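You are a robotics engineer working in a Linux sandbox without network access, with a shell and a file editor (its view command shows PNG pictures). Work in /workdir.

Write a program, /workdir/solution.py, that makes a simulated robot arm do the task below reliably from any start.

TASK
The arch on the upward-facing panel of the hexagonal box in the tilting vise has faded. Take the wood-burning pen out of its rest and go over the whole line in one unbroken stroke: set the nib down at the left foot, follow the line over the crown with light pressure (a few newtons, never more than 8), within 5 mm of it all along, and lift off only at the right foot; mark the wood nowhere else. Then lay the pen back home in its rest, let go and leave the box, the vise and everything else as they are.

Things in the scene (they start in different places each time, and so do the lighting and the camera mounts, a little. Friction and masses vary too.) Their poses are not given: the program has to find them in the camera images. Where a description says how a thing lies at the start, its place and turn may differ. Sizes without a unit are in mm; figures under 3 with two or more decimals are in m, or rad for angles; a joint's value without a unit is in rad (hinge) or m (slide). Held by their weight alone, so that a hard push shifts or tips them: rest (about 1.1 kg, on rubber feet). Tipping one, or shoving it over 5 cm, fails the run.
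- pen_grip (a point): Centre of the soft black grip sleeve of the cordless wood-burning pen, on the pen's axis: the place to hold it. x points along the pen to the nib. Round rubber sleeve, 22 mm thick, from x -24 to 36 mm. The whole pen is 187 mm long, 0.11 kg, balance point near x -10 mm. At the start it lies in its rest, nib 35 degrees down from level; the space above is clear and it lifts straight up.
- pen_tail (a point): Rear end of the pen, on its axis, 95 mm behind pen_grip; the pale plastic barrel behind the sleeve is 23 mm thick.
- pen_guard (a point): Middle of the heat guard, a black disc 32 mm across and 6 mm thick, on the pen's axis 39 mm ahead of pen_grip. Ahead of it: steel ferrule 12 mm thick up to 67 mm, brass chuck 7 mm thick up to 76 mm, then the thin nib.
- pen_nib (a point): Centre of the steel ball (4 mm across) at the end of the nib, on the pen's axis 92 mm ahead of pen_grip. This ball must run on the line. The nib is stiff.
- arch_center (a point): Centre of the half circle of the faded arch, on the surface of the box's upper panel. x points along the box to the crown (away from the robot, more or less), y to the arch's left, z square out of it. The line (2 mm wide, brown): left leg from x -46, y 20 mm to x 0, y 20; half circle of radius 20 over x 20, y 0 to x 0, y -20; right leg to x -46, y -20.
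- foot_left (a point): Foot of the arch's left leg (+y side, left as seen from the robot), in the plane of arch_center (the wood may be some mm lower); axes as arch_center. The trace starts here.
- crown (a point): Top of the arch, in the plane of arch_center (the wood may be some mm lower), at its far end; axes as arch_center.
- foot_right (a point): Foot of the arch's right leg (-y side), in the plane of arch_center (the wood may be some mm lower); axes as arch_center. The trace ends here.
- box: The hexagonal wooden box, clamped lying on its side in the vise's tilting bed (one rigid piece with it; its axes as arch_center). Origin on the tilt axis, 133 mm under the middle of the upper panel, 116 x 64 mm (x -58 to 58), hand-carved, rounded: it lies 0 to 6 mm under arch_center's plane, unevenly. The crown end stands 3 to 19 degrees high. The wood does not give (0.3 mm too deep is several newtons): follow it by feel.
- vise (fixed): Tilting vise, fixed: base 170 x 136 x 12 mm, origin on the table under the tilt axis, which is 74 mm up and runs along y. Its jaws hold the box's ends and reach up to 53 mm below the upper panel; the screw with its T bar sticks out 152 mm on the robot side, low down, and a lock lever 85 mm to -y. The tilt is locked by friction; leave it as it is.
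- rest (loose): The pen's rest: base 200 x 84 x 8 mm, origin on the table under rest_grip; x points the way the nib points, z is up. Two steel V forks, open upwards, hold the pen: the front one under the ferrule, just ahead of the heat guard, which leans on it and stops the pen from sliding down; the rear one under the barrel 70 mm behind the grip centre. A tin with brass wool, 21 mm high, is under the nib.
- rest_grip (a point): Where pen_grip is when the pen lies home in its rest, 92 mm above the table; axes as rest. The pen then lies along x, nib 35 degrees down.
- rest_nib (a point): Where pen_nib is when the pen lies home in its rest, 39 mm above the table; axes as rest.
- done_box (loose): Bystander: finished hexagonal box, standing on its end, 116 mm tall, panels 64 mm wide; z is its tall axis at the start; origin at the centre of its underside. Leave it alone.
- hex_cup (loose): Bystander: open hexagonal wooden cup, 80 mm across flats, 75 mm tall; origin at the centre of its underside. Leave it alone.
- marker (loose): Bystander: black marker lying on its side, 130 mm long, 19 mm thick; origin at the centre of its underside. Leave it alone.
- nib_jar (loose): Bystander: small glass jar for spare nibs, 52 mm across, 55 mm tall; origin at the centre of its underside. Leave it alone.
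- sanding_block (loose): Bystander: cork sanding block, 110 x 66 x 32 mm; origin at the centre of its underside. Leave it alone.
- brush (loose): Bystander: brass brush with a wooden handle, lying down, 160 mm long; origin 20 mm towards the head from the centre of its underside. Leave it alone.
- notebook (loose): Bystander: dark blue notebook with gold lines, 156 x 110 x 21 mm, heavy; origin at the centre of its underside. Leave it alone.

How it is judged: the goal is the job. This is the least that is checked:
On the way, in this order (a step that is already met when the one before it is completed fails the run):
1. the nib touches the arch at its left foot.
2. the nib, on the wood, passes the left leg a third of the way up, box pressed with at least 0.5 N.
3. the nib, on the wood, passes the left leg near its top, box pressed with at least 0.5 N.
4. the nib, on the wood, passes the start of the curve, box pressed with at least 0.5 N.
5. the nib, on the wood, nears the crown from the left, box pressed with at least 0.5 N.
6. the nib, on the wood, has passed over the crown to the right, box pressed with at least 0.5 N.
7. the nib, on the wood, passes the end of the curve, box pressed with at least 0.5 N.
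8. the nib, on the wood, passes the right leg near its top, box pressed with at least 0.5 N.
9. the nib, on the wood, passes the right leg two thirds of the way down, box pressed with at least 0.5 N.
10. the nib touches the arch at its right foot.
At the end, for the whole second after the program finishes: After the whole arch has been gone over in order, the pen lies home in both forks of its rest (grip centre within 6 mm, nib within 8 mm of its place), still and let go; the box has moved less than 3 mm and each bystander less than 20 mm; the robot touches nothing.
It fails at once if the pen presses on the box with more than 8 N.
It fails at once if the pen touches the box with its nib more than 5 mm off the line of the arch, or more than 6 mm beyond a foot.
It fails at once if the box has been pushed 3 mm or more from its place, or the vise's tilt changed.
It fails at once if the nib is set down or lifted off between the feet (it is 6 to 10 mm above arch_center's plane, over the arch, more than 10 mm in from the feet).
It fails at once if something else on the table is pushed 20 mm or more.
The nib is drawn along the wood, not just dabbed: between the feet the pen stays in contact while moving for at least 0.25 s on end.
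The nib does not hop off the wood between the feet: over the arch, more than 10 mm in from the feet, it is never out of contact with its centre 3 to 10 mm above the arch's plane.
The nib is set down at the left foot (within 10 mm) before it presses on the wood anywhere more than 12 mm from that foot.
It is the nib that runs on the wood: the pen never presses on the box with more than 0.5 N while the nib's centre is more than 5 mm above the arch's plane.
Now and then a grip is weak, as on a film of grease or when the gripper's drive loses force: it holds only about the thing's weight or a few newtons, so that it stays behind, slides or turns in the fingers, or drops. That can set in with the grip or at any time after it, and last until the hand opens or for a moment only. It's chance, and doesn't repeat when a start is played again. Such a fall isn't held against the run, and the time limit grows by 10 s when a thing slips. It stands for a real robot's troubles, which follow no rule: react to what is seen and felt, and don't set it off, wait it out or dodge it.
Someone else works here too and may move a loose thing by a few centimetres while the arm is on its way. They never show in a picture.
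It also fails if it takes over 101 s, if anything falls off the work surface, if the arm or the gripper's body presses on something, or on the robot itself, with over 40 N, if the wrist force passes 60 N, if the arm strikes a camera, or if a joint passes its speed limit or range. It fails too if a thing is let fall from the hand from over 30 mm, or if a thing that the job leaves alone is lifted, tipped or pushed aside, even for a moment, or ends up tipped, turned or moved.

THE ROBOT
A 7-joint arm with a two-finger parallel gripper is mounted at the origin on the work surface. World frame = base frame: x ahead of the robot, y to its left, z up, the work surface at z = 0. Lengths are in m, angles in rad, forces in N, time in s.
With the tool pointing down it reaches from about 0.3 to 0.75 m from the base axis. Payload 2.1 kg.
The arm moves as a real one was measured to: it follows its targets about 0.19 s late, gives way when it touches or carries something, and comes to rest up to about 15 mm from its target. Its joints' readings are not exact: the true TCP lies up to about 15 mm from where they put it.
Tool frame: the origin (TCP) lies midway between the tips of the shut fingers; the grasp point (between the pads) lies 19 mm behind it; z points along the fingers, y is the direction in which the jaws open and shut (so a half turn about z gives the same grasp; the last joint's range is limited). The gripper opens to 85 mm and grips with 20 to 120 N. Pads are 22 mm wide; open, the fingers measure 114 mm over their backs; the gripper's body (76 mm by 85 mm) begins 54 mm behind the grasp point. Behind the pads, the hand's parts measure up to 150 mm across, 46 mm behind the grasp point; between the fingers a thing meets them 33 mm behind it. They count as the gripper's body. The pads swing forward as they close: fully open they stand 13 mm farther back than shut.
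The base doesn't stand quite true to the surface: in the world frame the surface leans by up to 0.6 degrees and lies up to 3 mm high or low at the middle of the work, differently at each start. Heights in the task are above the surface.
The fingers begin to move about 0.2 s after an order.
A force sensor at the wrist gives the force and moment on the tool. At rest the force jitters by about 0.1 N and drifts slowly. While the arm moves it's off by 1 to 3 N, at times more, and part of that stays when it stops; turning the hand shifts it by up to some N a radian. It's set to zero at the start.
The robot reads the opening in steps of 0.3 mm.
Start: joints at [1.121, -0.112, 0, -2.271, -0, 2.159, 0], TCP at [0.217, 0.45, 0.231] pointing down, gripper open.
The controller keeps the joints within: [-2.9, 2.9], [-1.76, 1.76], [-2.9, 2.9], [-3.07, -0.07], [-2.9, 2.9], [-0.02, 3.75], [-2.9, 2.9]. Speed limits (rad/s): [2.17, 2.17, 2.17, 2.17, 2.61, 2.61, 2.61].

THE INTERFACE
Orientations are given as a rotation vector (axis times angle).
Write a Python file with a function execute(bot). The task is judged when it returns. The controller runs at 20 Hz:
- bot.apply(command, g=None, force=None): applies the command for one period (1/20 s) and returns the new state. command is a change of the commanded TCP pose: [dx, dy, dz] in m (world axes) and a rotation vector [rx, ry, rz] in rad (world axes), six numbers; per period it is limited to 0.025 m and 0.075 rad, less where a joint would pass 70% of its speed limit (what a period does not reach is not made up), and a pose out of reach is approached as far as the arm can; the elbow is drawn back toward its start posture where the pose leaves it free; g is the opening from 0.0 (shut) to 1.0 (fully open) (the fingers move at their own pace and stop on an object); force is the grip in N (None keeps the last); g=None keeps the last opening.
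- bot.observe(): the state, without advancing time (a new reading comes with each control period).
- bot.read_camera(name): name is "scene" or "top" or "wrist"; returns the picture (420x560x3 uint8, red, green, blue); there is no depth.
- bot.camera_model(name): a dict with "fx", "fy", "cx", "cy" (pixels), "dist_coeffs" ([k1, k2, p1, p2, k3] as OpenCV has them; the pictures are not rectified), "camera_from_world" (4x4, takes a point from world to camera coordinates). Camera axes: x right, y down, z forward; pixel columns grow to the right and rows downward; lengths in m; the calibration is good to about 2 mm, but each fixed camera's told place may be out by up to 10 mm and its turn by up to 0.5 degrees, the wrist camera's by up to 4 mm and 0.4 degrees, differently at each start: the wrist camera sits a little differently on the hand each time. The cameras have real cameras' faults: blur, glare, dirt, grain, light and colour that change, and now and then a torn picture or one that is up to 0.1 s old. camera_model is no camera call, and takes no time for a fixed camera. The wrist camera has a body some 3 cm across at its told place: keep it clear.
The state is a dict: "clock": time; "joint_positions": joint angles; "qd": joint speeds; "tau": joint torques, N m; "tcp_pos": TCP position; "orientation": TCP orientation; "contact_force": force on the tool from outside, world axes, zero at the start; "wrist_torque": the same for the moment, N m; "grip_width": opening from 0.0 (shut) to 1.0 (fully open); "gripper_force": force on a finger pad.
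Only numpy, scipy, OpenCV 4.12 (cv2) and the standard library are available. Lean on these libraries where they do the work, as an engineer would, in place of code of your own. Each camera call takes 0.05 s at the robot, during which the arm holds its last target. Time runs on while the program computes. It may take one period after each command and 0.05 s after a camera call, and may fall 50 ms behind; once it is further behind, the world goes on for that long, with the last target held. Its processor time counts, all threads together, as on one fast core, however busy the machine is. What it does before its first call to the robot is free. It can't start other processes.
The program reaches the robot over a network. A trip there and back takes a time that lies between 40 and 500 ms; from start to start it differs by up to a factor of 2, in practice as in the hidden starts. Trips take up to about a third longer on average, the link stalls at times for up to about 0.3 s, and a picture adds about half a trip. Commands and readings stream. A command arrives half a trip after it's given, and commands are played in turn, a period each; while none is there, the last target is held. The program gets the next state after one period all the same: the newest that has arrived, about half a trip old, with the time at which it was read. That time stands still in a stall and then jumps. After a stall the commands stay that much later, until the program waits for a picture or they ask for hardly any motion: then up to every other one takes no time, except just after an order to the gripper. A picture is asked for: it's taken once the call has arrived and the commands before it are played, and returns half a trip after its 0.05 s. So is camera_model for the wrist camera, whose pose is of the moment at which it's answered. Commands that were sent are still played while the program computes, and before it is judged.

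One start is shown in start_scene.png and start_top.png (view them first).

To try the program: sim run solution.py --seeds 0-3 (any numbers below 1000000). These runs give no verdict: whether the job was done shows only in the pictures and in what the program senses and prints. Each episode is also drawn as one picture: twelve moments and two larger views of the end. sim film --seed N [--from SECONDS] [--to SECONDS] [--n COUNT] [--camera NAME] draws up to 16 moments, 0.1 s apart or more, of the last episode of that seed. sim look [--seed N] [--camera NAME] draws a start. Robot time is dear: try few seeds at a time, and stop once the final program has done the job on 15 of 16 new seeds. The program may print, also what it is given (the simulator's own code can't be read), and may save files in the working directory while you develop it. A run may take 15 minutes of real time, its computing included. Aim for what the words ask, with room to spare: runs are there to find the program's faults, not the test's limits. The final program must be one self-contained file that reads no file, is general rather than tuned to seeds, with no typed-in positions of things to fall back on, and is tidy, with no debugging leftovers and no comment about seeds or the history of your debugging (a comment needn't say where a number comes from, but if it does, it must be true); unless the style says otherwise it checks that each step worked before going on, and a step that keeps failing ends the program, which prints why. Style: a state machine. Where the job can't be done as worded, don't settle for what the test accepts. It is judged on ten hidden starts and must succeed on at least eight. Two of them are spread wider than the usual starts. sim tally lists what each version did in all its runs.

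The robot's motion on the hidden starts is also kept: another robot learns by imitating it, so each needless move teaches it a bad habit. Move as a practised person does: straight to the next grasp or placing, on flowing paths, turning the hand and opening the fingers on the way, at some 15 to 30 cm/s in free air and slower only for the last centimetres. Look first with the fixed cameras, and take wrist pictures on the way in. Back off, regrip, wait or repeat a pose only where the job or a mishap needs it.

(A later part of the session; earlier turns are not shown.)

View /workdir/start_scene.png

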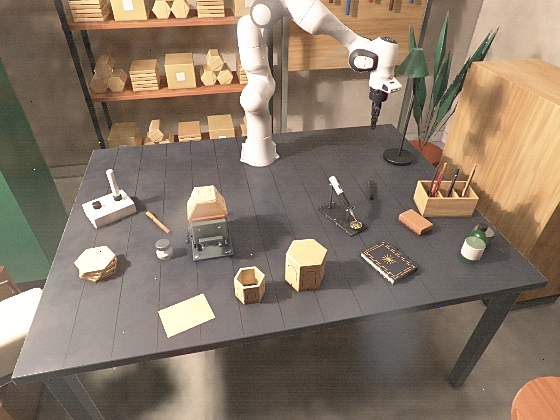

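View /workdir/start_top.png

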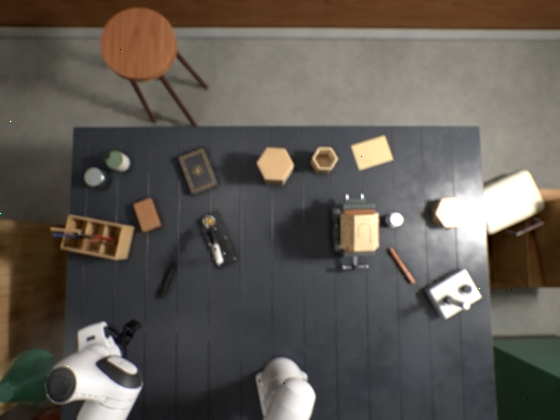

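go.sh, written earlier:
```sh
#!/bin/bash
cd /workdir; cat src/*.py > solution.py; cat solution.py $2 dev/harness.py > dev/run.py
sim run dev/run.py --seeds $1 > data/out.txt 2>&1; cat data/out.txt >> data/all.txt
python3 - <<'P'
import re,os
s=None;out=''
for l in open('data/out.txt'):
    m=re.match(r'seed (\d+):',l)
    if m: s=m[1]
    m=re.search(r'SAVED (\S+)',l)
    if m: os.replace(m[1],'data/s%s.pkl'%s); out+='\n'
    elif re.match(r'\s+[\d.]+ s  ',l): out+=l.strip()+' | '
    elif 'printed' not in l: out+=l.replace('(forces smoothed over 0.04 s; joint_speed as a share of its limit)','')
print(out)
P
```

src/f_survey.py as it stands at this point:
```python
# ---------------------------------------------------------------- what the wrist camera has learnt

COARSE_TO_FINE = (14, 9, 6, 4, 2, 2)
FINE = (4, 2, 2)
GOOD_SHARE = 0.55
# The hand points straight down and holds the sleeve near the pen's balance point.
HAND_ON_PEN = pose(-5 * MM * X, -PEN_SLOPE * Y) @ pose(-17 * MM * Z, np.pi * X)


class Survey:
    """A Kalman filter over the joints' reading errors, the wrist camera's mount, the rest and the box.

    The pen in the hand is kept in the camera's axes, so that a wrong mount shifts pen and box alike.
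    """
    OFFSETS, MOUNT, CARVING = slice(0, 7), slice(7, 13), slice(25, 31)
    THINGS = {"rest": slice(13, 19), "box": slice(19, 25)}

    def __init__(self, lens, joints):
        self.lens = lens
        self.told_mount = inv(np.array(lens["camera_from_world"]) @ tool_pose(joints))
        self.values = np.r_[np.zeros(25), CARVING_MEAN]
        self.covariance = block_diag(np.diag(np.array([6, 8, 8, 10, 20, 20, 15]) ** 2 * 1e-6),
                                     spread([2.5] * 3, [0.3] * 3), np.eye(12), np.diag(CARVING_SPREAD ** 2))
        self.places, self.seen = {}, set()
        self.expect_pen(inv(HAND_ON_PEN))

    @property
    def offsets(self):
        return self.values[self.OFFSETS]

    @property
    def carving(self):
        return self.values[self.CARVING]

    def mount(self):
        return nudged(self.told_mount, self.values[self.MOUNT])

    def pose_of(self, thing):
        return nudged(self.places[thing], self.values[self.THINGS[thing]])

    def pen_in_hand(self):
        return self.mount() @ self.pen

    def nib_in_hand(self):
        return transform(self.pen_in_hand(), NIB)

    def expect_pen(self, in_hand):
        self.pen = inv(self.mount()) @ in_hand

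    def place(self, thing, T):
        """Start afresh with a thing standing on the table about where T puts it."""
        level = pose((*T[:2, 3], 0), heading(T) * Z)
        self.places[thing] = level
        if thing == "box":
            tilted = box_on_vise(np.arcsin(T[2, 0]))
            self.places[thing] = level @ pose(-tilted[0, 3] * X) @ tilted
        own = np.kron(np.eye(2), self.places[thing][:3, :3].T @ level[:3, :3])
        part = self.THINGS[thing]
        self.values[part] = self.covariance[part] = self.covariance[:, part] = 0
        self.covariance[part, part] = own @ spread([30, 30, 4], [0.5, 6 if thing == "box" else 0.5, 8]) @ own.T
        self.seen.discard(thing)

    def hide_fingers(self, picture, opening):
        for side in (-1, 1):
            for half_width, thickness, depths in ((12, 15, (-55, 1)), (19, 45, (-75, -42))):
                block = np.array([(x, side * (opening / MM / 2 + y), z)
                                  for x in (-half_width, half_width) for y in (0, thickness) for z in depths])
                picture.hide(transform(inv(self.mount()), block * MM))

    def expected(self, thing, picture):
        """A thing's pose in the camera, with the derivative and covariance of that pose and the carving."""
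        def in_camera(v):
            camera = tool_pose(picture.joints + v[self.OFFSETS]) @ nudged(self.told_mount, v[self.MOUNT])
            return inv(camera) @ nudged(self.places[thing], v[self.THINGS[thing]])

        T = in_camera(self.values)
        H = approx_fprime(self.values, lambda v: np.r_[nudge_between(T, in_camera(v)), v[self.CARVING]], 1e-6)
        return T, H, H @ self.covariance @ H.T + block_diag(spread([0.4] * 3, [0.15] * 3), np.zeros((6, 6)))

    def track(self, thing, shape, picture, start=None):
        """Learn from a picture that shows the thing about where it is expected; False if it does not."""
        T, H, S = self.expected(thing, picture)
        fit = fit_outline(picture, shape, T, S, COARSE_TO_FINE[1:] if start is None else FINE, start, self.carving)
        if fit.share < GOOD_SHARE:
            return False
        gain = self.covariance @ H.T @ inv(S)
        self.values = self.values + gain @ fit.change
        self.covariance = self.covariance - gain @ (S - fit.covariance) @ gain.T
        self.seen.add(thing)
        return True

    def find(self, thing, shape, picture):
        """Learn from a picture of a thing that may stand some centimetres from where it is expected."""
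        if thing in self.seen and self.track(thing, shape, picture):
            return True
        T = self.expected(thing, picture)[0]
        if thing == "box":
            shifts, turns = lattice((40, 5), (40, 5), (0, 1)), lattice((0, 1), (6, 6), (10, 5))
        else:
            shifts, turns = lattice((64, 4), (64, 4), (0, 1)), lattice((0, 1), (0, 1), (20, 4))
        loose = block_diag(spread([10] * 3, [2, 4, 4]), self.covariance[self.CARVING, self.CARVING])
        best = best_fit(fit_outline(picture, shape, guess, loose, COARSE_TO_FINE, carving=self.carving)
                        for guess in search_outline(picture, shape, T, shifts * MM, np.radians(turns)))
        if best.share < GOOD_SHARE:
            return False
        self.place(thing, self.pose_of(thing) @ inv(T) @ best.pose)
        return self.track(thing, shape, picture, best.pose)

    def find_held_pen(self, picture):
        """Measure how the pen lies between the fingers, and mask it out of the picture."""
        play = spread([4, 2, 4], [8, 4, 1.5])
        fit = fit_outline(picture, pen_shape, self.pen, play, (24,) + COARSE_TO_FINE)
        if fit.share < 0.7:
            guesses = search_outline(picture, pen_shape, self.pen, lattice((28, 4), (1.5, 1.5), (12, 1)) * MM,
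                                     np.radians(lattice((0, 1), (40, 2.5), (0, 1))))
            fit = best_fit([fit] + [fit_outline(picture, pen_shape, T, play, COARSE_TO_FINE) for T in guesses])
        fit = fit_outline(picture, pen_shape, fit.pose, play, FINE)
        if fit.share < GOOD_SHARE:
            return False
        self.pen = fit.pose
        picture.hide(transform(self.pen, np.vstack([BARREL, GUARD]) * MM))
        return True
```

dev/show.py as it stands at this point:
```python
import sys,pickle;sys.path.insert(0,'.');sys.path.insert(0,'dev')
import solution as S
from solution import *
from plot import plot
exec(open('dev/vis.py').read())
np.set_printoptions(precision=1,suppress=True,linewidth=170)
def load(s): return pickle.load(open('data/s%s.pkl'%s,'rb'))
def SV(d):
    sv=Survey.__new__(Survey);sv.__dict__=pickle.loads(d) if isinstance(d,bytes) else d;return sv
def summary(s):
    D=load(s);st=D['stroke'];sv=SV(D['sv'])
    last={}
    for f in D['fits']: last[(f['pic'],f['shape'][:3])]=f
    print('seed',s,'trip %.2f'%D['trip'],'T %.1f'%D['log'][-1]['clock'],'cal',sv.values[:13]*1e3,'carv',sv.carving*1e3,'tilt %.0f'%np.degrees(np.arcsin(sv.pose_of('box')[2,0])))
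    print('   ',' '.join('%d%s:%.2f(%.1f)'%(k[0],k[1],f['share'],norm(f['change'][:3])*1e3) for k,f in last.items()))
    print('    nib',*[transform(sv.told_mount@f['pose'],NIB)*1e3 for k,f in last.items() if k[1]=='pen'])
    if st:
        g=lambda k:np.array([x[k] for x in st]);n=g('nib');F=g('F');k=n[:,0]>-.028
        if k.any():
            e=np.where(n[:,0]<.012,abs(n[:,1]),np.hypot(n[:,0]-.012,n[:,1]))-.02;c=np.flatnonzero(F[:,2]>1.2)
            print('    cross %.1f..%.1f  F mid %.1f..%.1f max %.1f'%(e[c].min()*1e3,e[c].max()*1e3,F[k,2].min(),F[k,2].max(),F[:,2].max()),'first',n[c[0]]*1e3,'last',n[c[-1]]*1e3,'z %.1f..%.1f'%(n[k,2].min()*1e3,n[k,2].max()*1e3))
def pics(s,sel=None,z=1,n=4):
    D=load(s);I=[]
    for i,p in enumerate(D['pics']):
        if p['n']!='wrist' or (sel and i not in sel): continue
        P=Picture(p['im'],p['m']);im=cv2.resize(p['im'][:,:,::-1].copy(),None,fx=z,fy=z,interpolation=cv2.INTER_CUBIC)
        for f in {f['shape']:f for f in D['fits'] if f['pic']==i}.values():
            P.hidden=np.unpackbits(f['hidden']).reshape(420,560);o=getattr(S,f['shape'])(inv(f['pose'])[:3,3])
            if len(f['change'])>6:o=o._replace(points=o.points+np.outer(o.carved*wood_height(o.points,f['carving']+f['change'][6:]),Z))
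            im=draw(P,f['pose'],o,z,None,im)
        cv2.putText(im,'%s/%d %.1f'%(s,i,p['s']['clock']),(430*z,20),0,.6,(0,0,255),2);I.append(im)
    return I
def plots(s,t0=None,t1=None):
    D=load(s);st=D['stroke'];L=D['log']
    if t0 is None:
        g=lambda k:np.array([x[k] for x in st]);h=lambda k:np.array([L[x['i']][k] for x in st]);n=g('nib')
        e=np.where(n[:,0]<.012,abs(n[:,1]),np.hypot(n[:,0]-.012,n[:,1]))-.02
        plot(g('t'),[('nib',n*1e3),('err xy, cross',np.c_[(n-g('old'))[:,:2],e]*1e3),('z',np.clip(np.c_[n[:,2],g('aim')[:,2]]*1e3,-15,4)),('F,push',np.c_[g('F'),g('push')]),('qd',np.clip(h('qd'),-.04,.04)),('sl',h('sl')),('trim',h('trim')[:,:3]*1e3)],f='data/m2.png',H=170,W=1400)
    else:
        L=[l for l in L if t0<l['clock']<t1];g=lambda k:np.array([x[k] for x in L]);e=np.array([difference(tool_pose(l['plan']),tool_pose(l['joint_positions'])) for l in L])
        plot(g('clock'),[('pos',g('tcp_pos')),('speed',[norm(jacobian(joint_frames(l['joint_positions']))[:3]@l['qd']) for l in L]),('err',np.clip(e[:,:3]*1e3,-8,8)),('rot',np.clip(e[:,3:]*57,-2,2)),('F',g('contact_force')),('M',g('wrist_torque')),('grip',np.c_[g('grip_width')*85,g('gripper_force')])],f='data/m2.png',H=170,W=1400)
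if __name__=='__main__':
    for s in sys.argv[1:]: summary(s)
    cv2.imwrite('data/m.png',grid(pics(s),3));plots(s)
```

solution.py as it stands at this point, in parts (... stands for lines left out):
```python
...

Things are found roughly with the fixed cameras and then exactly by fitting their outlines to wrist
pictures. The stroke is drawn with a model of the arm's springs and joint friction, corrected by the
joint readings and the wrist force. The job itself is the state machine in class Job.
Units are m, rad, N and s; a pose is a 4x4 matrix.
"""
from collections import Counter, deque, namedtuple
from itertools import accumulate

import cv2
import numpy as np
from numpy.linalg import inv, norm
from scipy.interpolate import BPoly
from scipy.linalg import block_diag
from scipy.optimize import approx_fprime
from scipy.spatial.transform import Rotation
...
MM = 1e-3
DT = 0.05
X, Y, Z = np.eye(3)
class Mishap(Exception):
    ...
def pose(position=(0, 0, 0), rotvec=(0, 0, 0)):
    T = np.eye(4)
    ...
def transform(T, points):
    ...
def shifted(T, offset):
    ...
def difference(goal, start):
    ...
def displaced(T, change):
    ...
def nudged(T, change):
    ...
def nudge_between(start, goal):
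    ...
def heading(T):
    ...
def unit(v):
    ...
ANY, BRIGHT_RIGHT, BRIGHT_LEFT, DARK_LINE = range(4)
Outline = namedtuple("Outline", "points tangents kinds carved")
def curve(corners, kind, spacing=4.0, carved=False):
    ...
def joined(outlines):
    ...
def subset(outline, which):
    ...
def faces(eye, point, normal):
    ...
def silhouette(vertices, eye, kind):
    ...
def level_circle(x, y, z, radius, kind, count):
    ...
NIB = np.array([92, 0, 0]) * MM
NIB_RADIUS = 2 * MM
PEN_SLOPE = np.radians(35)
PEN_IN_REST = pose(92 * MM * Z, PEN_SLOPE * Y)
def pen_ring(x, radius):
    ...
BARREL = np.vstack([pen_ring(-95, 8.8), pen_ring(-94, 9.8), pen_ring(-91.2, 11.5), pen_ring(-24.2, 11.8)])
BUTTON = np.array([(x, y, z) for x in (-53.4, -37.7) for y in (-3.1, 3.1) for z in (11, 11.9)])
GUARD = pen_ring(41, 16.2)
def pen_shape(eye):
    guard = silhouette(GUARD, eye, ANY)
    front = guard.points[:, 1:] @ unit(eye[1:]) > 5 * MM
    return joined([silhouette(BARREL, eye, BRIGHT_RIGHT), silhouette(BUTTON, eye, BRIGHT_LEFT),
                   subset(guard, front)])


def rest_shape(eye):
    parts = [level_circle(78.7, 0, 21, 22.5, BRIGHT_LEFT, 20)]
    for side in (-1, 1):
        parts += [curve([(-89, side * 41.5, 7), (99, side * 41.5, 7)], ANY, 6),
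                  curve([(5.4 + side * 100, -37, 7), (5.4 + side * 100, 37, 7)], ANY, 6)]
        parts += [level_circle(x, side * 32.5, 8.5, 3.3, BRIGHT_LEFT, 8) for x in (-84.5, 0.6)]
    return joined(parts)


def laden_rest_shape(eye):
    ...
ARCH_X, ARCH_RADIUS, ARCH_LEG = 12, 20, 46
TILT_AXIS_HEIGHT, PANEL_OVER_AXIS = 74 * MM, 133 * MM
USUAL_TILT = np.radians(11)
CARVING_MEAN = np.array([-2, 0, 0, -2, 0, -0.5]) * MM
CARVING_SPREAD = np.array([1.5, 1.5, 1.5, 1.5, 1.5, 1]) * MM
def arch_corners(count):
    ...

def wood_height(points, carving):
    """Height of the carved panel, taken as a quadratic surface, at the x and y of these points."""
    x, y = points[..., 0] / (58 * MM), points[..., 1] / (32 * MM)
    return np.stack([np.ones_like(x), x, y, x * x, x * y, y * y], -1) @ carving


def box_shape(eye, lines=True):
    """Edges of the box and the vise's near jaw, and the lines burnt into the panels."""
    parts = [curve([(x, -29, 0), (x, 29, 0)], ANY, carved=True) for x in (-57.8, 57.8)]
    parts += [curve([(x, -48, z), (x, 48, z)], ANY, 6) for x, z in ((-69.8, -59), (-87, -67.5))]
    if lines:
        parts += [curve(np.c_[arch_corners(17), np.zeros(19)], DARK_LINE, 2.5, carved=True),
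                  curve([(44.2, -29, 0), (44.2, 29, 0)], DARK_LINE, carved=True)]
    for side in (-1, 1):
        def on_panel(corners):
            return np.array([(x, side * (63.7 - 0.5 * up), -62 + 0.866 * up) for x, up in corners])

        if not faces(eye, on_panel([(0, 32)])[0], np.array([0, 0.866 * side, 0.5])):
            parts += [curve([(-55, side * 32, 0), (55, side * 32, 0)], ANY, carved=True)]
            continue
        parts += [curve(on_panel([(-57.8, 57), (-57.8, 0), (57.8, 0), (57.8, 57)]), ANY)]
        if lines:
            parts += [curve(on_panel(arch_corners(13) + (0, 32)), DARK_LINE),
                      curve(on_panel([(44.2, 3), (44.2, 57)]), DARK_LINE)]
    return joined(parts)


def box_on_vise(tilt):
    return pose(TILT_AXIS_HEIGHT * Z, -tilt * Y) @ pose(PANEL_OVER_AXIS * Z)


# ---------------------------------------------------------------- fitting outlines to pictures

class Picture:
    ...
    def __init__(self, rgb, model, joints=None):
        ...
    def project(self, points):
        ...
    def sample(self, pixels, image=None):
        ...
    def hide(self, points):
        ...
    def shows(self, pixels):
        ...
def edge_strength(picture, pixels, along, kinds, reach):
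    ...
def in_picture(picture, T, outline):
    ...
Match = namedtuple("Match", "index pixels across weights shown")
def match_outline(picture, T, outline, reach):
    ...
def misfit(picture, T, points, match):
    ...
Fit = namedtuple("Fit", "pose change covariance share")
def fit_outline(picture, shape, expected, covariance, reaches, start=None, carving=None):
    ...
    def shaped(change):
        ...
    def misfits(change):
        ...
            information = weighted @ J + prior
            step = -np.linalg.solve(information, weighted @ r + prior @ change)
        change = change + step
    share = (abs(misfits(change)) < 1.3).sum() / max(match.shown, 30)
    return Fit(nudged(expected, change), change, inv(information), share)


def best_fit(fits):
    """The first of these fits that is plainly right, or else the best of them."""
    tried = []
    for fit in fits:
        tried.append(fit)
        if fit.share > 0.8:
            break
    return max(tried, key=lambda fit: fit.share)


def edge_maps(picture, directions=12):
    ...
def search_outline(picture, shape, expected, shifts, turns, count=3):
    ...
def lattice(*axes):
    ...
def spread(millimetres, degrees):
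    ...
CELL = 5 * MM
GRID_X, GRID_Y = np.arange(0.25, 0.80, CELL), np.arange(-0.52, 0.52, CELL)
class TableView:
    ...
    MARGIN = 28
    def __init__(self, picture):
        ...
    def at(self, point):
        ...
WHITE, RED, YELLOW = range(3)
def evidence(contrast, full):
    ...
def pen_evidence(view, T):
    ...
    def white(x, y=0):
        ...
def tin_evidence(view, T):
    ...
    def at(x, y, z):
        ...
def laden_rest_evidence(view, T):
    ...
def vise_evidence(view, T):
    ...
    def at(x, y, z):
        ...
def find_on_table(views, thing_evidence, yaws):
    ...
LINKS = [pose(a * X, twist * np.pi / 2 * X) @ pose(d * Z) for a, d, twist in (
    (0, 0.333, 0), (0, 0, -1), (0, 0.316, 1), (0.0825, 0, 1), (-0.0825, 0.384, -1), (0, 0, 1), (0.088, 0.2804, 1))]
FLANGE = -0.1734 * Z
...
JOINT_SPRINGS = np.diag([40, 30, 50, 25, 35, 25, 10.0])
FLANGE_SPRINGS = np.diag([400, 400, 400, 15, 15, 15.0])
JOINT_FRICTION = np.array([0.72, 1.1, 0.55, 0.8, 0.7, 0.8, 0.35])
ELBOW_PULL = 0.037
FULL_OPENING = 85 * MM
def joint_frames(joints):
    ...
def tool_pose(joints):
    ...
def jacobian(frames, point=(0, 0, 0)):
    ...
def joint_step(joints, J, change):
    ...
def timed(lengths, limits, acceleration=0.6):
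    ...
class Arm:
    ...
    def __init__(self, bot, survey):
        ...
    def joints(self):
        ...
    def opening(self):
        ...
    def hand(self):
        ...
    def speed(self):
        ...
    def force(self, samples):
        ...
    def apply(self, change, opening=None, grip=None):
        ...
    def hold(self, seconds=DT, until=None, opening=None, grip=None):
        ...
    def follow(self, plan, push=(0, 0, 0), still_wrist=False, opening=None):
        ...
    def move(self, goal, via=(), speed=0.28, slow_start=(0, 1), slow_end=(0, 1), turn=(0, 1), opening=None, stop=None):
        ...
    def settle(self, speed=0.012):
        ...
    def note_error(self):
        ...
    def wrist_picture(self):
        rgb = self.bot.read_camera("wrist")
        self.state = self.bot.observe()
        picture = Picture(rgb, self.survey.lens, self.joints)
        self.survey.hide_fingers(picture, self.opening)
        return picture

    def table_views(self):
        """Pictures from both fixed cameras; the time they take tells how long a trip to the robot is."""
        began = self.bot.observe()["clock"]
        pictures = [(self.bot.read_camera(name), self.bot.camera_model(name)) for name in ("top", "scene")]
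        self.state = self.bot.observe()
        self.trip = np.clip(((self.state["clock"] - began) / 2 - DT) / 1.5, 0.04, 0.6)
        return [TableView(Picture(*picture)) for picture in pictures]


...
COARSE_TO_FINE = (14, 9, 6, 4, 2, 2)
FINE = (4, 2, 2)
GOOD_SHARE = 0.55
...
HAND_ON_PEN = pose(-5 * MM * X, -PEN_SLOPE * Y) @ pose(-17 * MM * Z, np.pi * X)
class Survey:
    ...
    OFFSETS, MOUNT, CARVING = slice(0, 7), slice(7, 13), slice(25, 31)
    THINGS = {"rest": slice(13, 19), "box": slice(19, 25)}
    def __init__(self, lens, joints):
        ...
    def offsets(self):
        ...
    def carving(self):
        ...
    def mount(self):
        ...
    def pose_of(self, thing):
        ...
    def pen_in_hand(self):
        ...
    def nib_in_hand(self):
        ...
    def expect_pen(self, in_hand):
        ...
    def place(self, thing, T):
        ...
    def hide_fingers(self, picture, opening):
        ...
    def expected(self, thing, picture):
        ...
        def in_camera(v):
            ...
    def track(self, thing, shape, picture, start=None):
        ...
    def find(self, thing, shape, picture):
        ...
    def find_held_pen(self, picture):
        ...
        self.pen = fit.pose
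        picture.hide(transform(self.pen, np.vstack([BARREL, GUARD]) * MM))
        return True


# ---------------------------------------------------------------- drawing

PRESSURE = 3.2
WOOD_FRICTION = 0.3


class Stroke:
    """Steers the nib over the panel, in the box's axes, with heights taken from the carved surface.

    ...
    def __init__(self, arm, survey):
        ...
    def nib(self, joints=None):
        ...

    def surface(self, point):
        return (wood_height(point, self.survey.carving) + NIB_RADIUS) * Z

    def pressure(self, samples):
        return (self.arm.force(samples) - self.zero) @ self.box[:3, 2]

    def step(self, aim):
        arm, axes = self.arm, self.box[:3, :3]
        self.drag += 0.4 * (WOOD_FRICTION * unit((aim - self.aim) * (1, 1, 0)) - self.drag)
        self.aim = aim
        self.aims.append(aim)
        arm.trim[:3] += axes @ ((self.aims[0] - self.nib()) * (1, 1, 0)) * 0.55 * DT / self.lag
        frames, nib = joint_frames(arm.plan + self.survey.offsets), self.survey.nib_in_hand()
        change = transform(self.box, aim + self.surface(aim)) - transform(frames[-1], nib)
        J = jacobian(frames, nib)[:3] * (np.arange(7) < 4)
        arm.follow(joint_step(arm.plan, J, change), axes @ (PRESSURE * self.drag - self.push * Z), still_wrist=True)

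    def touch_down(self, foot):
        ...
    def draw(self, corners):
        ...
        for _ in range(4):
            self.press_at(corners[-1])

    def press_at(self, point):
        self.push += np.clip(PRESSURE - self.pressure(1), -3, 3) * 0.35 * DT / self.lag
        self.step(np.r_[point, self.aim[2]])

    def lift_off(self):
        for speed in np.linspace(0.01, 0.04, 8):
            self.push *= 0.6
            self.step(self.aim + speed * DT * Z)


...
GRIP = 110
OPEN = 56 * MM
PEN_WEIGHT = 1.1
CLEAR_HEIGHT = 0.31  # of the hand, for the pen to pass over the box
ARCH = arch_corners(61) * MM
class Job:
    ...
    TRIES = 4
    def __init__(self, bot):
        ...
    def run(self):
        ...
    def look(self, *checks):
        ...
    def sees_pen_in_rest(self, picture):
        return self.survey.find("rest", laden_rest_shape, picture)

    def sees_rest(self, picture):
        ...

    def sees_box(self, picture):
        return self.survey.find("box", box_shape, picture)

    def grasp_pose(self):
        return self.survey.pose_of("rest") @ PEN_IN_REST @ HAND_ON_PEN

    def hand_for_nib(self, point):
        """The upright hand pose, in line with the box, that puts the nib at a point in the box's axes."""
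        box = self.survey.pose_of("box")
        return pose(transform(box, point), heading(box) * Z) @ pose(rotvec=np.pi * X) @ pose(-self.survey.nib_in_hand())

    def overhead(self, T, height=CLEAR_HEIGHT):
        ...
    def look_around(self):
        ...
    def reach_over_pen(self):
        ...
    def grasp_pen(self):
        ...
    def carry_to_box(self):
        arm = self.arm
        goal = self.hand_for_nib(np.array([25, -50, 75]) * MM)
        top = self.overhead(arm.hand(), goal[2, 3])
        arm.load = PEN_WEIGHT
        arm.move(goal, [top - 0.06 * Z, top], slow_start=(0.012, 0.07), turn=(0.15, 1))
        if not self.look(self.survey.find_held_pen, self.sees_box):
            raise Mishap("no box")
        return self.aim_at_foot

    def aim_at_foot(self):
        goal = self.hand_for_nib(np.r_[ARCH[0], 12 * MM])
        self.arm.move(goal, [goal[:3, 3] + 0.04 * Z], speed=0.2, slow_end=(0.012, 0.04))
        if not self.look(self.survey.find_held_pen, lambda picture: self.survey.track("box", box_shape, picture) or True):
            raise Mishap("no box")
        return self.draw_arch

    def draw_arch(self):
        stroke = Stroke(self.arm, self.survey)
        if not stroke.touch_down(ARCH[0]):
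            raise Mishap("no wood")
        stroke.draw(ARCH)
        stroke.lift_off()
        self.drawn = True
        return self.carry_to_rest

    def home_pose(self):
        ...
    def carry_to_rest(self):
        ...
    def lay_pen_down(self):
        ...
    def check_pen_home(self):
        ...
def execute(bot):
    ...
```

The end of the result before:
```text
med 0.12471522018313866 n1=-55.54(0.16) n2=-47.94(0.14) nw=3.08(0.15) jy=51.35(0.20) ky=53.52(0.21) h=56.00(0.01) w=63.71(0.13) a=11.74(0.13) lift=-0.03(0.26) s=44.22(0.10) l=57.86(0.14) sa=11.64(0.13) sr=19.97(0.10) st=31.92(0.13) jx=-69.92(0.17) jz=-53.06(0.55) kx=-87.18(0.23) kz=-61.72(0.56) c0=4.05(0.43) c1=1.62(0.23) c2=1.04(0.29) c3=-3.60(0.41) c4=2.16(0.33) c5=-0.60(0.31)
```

```bash
cd /workdir; cat > dev/ed.py <<'E'
def rep(f,*pairs):
    p='/workdir/src/'+f+'.py';s=open(p).read()
    for a,b in zip(pairs[::2],pairs[1::2]):
        assert s.count(a)==1,(f,a,s.count(a));s=s.replace(a,b)
    open(p,'w').write(s)
def between(f,a,b,new):
    p='/workdir/src/'+f+'.py';s=open(p).read();i=s.index(a);j=s.index(b,i) if b else len(s);open(p,'w').write(s[:i]+new+s[j:])
E
python3 - <<'E'
import sys;sys.path.insert(0,'dev')
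from ed import *
between('b1_shapes','GUARD =','def rest_shape','''GUARD = np.vstack([pen_ring(37, 16), pen_ring(41, 16)])


def pen_shape(eye):
    guard = silhouette(GUARD, eye, ANY)
    return joined([silhouette(BARREL, eye, BRIGHT_RIGHT), silhouette(BUTTON, eye, BRIGHT_LEFT),
                   subset(guard, guard.points[:, 1:] @ unit(eye[1:]) > 5 * MM)])


def held_pen_shape(eye):
    """The pen against any background, with the bit of its guard that shows between the fingers."""
    guard = silhouette(GUARD, eye, ANY)
    return joined([silhouette(BARREL, eye, ANY), silhouette(BUTTON, eye, BRIGHT_LEFT),
                   subset(guard, (guard.points[:, 1] < -2 * MM) & (guard.points[:, 2] > 3 * MM))])


''')
between('b1_shapes','def box_shape','def box_on_vise','''def box_shape(eye):
    """Edges of the box and the vise's near jaw, and the marks burnt into the panels."""
    parts = [curve(np.c_[arch_corners(17), np.zeros(19)], DARK_LINE, 2.5, carved=True),
             curve([(44.2, -29, 0), (44.2, 29, 0)], DARK_LINE, carved=True)]
    parts += [curve([(x, -29, 0), (x, 29, 0)], ANY, 6, carved=True) for x in (-57.8, 57.8)]
    parts += [curve([(x + depth, -y, z), (x, -y, z), (x, y, z), (x + depth, y, z)], ANY, 5)
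              for x, y, z, depth in ((-69.9, 51.4, -59, 10), (-87.2, 53.5, -67.7, 15))]
    for side in (-1, 1):
        def on_panel(corners):
            return np.array([(x, side * (63.7 - 0.5 * up), -62 + 0.866 * up) for x, up in corners])

        shown = faces(eye, on_panel([(0, 32)])[0], np.array([0, 0.866 * side, 0.5]))
        if shown or faces(eye, -58 * X, -X):
            parts += [curve(on_panel([(-57.8, 57), (-57.8, 0)]), ANY)]
        if shown:
            parts += [curve(on_panel([(-57.8, 0), (57.8, 0), (57.8, 57)]), ANY),
                      curve(on_panel(arch_corners(13) + (0, 32)), DARK_LINE),
                      curve(on_panel([(44.2, 3), (44.2, 57)]), DARK_LINE),
                      curve(on_panel([(-55.5, 29), (-48, 29), (-48, 35), (-55.5, 35), (-55.5, 29)]), ANY, 3)]
    return joined(parts)


''')
rep('c_fit','def best_fit(fits):','def best_fit(fits, enough=0.8):','fit.share > 0.8','fit.share > enough')
between('f_survey','        for side in (-1, 1):','    def expected','''        for side in (-1, 1):
            for block in FINGER_BLOCKS:
                corners = (np.array(list(product(*block))) * MM + opening / 2 * Y) * (1, side, 1)
                picture.hide(transform(inv(self.mount()), corners))

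''')
rep('a_head','import accumulate','import accumulate, product')
rep('f_survey','\n\nclass Survey','''# What a finger hides: ranges of x, y (outwards from the pad's face) and z in tool axes, in mm.
FINGER_BLOCKS = (((-10, 10), (0, 7), (-40, -2)), ((-7, 10), (0, 13), (-60, -3)), ((-10, 20), (0, 40), (-75, -46)))


class Survey''',
'''COARSE_TO_FINE, carving=self.carving)
                        for guess in search_outline(picture, shape, T, shifts * MM, np.radians(turns)))''','''COARSE_TO_FINE, carving=self.carving)
                         for guess in guesses), enough=0.95 if thing == "box" else 0.8)''',
'        best = best_fit(fit_outline','        guesses = search_outline(picture, shape, T, shifts * MM, np.radians(turns))\n        best = best_fit((fit_outline',
'        picture.hide(transform(self.pen, np','        self.hide_fingers(picture, 20 * MM)\n        picture.hide(transform(self.pen, np')
p='src/f_survey.py';s=open(p).read().replace('picture, pen_shape','picture, held_pen_shape');open(p,'w').write(s)
between('e_arm','        picture = Picture(rgb','    def table_views','        return Picture(rgb, self.survey.lens, self.joints)\n\n')
rep('g_job','PRESSURE = 3.2','PRESSURE = 2.4',
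'        return self.survey.find("rest", laden','        self.survey.hide_fingers(picture, self.arm.opening)\n        return self.survey.find("rest", laden',
'np.array([25, -50, 75]) * MM','np.array([50, -68, 70]) * MM',
'''"""The upright hand pose, in line with the box, that puts the nib at a point in the box's axes."""
        box = self.survey.pose_of("box")
        return pose(transform(box, point), heading(box) * Z) @ pose(rotvec=np.pi * X)''','''"""The upright hand pose, in line with the box, with the nib at a level offset from a point of the box."""
        box = self.survey.pose_of("box")
        return pose(transform(box, point), heading(box) * Z) @ pose(offset, np.pi * X)''',
'def hand_for_nib(self, point)','def hand_for_nib(self, offset, point=(0, 0, 0))',
'''        goal = self.hand_for_nib(np.r_[ARCH[0], 12 * MM])
        self.arm.move(goal, [goal[:3, 3] + 0.04 * Z], speed=0.2, slow_end=(0.012, 0.04))
''','''        self.arm.move(self.hand_for_nib(np.array([18, -28, 35]) * MM, np.r_[ARCH[0], 0]), speed=0.2)
''',
'        stroke = Stroke(self.arm, self.survey)\n','''        goal = self.hand_for_nib(11 * MM * Z, np.r_[ARCH[0], 0])
        self.arm.move(goal, [goal[:3, 3] + 0.015 * Z], speed=0.12, slow_end=(0.006, 0.03))
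        stroke = Stroke(self.arm, self.survey)
''')
between('g_job','    def step(self, aim)','    def lift_off','''    def joints_for(self, aim):
        frames, nib = joint_frames(self.arm.plan + self.survey.offsets), self.survey.nib_in_hand()
        change = transform(self.box, aim + self.surface(aim)) - transform(frames[-1], nib)
        return joint_step(self.arm.plan, jacobian(frames, nib)[:3] * (np.arange(7) < 4), change)

    def step(self, aim):
        axes, way = self.box[:3, :3], unit((aim - self.aim) * (1, 1, 0))
        self.drag += 0.4 * (WOOD_FRICTION * min(self.push, PRESSURE) * way - self.drag)
        self.aim = aim
        self.aims.append(aim)
        if len(self.aims) == self.aims.maxlen:
            error = (self.aims[0] - self.nib()) * (1, 1, 0)
            error -= 0.7 * (error @ way) * way  # falling behind at a ridge must not wind the arm up
            self.arm.trim[:3] += axes @ error * 0.45 * DT / self.lag
        self.arm.follow(self.joints_for(aim), axes @ (self.drag - self.push * Z), still_wrist=True)

    def touch_down(self, foot):
        """Lower the nib on to the foot until it is felt; False if the wood is not where it should be."""
        speed = min(0.008, 0.0026 / self.lag)
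        readings = []
        while len(readings) < 10 or self.pressure(3) < 1.0:
            if self.aim[2] < -12 * MM:
                return False
            sideways = np.clip(foot - self.aim[:2], -0.5 * MM, 0.5 * MM)
            self.step(self.aim + np.r_[sideways, -speed * DT])
            if len(readings) < 10 or self.nib()[2] > 3 * MM:
                readings.append(self.arm.force(1))
                self.zero = np.median(readings[-16:], axis=0)
        self.aim, self.push = np.r_[foot, self.nib()[2]], PRESSURE
        self.arm.plan = self.joints_for(self.aim)
        return True

    def draw(self, corners):
        """Draw the nib along a polyline with steady pressure."""
        lengths = np.r_[0, np.cumsum(norm(np.diff(corners, axis=0), axis=1))]
        done = speed = 0.0
        while done < lengths[-1]:
            pushing = done < lengths[-1] / 2  # the nib digs into ridges while it goes point first
            speed = min(speed + 0.02 * DT, 0.006 if pushing else 0.008, 0.0035 / self.lag)
            done += speed * DT
            self.press_at([np.interp(done, lengths, column) for column in corners.T])
        for _ in range(5):
            self.press_at(corners[-1])

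    def press_at(self, point):
        self.push += np.clip(PRESSURE - self.pressure(1), -3, 3) * 0.35 * DT / self.lag
        self.step(np.r_[point, self.aim[2]])

''')
E
sed -i "s/k\[1\]=='pen'/k[1]=='hel'/" dev/show.py
dev/go.sh 1-3; python3 dev/show.py 2 3 1; python3 -c "
import sys;sys.path.insert(0,'dev')
from show import *
cv2.imwrite('data/m.png',grid(sum([pics(s,(5,6,7)) for s in (1,2,3)],[]),3))"
```

View /workdir/data/m.png

View /workdir/data/m2.png

```text
seed 1: ran (12.49 s, 0.77 s of it while the program computed)
  peaks : {'wrist_N': 3.51, 'joint_speed': 0.27}
0.1 s  look around | 0.5 s  reach over pen | 3.1 s  grasp pen | 6.4 s  carry to box |     Stopped in the step 'carry to box': no box.

seed 2: ran (19.16 s, 0.5 s of it while the program computed)
  peaks : {'wrist_N': 5.31, 'joint_speed': 0.28}
0.1 s  look around | 0.5 s  reach over pen | 5.0 s  grasp pen | 8.4 s  carry to box | 12.2 s  aim at foot | 13.6 s  draw arch |     Stopped in the step 'draw arch': no wood.

seed 3: ran (48.07 s, 0.53 s of it while the program computed)
  peaks : {'wrist_N': 4.92, 'joint_speed': 0.43}
0.1 s  look around | 0.6 s  reach over pen | 4.5 s  grasp pen | 8.2 s  carry to box | 11.2 s  aim at foot | 13.2 s  draw arch | 39.9 s  carry to rest | 42.6 s  lay pen down | 45.1 s  check pen home |     Done: the arch is drawn and the pen is home.

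seed 1 drawn, picture: /workdir/pics/film_19_1.png
seed 2 drawn, picture: /workdir/pics/film_19_2.png
seed 3 drawn, picture: /workdir/pics/film_19_3.png
3 run

seed 2 trip 0.12 T 17.6 cal [ 0.   3.1  0.1 -0.4 30.1 -6.7 -3.8 -0.2  0.7  0.3 -0.6 -1.6 -1. ] carv [-2.5  0.4  0.7 -2.3  1.4 -0.5] tilt 14
    2lad:0.94(3.2) 3lad:0.85(4.0) 4hel:0.96(0.0) 4res:0.83(0.6) 5hel:0.95(0.0) 5box:0.99(8.7) 6hel:0.95(0.0) 6box:0.93(0.4)
    nib [78.6  0.7 41.4] [82.3  0.8 37.1] [82.4  0.7 37. ]
seed 3 trip 0.15 T 46.3 cal [-0.1  6.   3.6 -0.6 30.9 -9.1  0.4  0.9  1.5 -0.   0.3  3.5  0.8] carv [-1.6  0.7  0.1 -2.9  1.4 -0.3] tilt 13
    2lad:0.91(2.2) 3lad:0.85(2.1) 4hel:0.94(0.0) 4res:0.76(0.9) 5hel:0.97(0.0) 5box:0.93(1.0) 6hel:0.96(0.0) 6box:0.91(1.3) 7hel:0.99(0.0) 7res:0.79(0.6) 8lad:0.86(0.3)
    nib [78.8  1.2 41.9] [78.5  1.3 42. ] [79.   1.1 41.8] [79.   1.3 41.9]
    cross -0.8..1.3  F mid 0.0..4.0 max 5.4 first [-33.7  20.7  -4.7] last [-35.4 -20.1  -3.9] z -4.6..16.6
seed 1 trip 0.11 T 10.3 cal [-0.2  3.2  1.   4.3 28.8 -4.7  0.3 -0.  -0.1  0.6  1.1  0.8  0.3] carv [-2.   0.   0.  -2.   0.  -0.5] tilt 11
    2lad:0.89(1.4) 3lad:0.82(2.9) 4hel:0.94(0.1) 4res:0.83(1.1) 5hel:0.50(0.3) 6hel:0.52(0.4)
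    nib [79.3  4.1 40. ] [50.8  8.7 88.8] [50.6  8.4 88.7]
Traceback (most recent call last):
  File "/workdir/dev/show.py", line 44, in <module>
    cv2.imwrite('data/m.png',grid(pics(s),3));plots(s)
                                              ~~~~~^^^
  File "/workdir/dev/show.py", line 37, in plots
    e=np.where(n[:,0]<.012,abs(n[:,1]),np.hypot(n[:,0]-.012,n[:,1]))-.02
               ~^^^^^
IndexError: too many indices for array: array is 1-dimensional, but 2 were indexed
```

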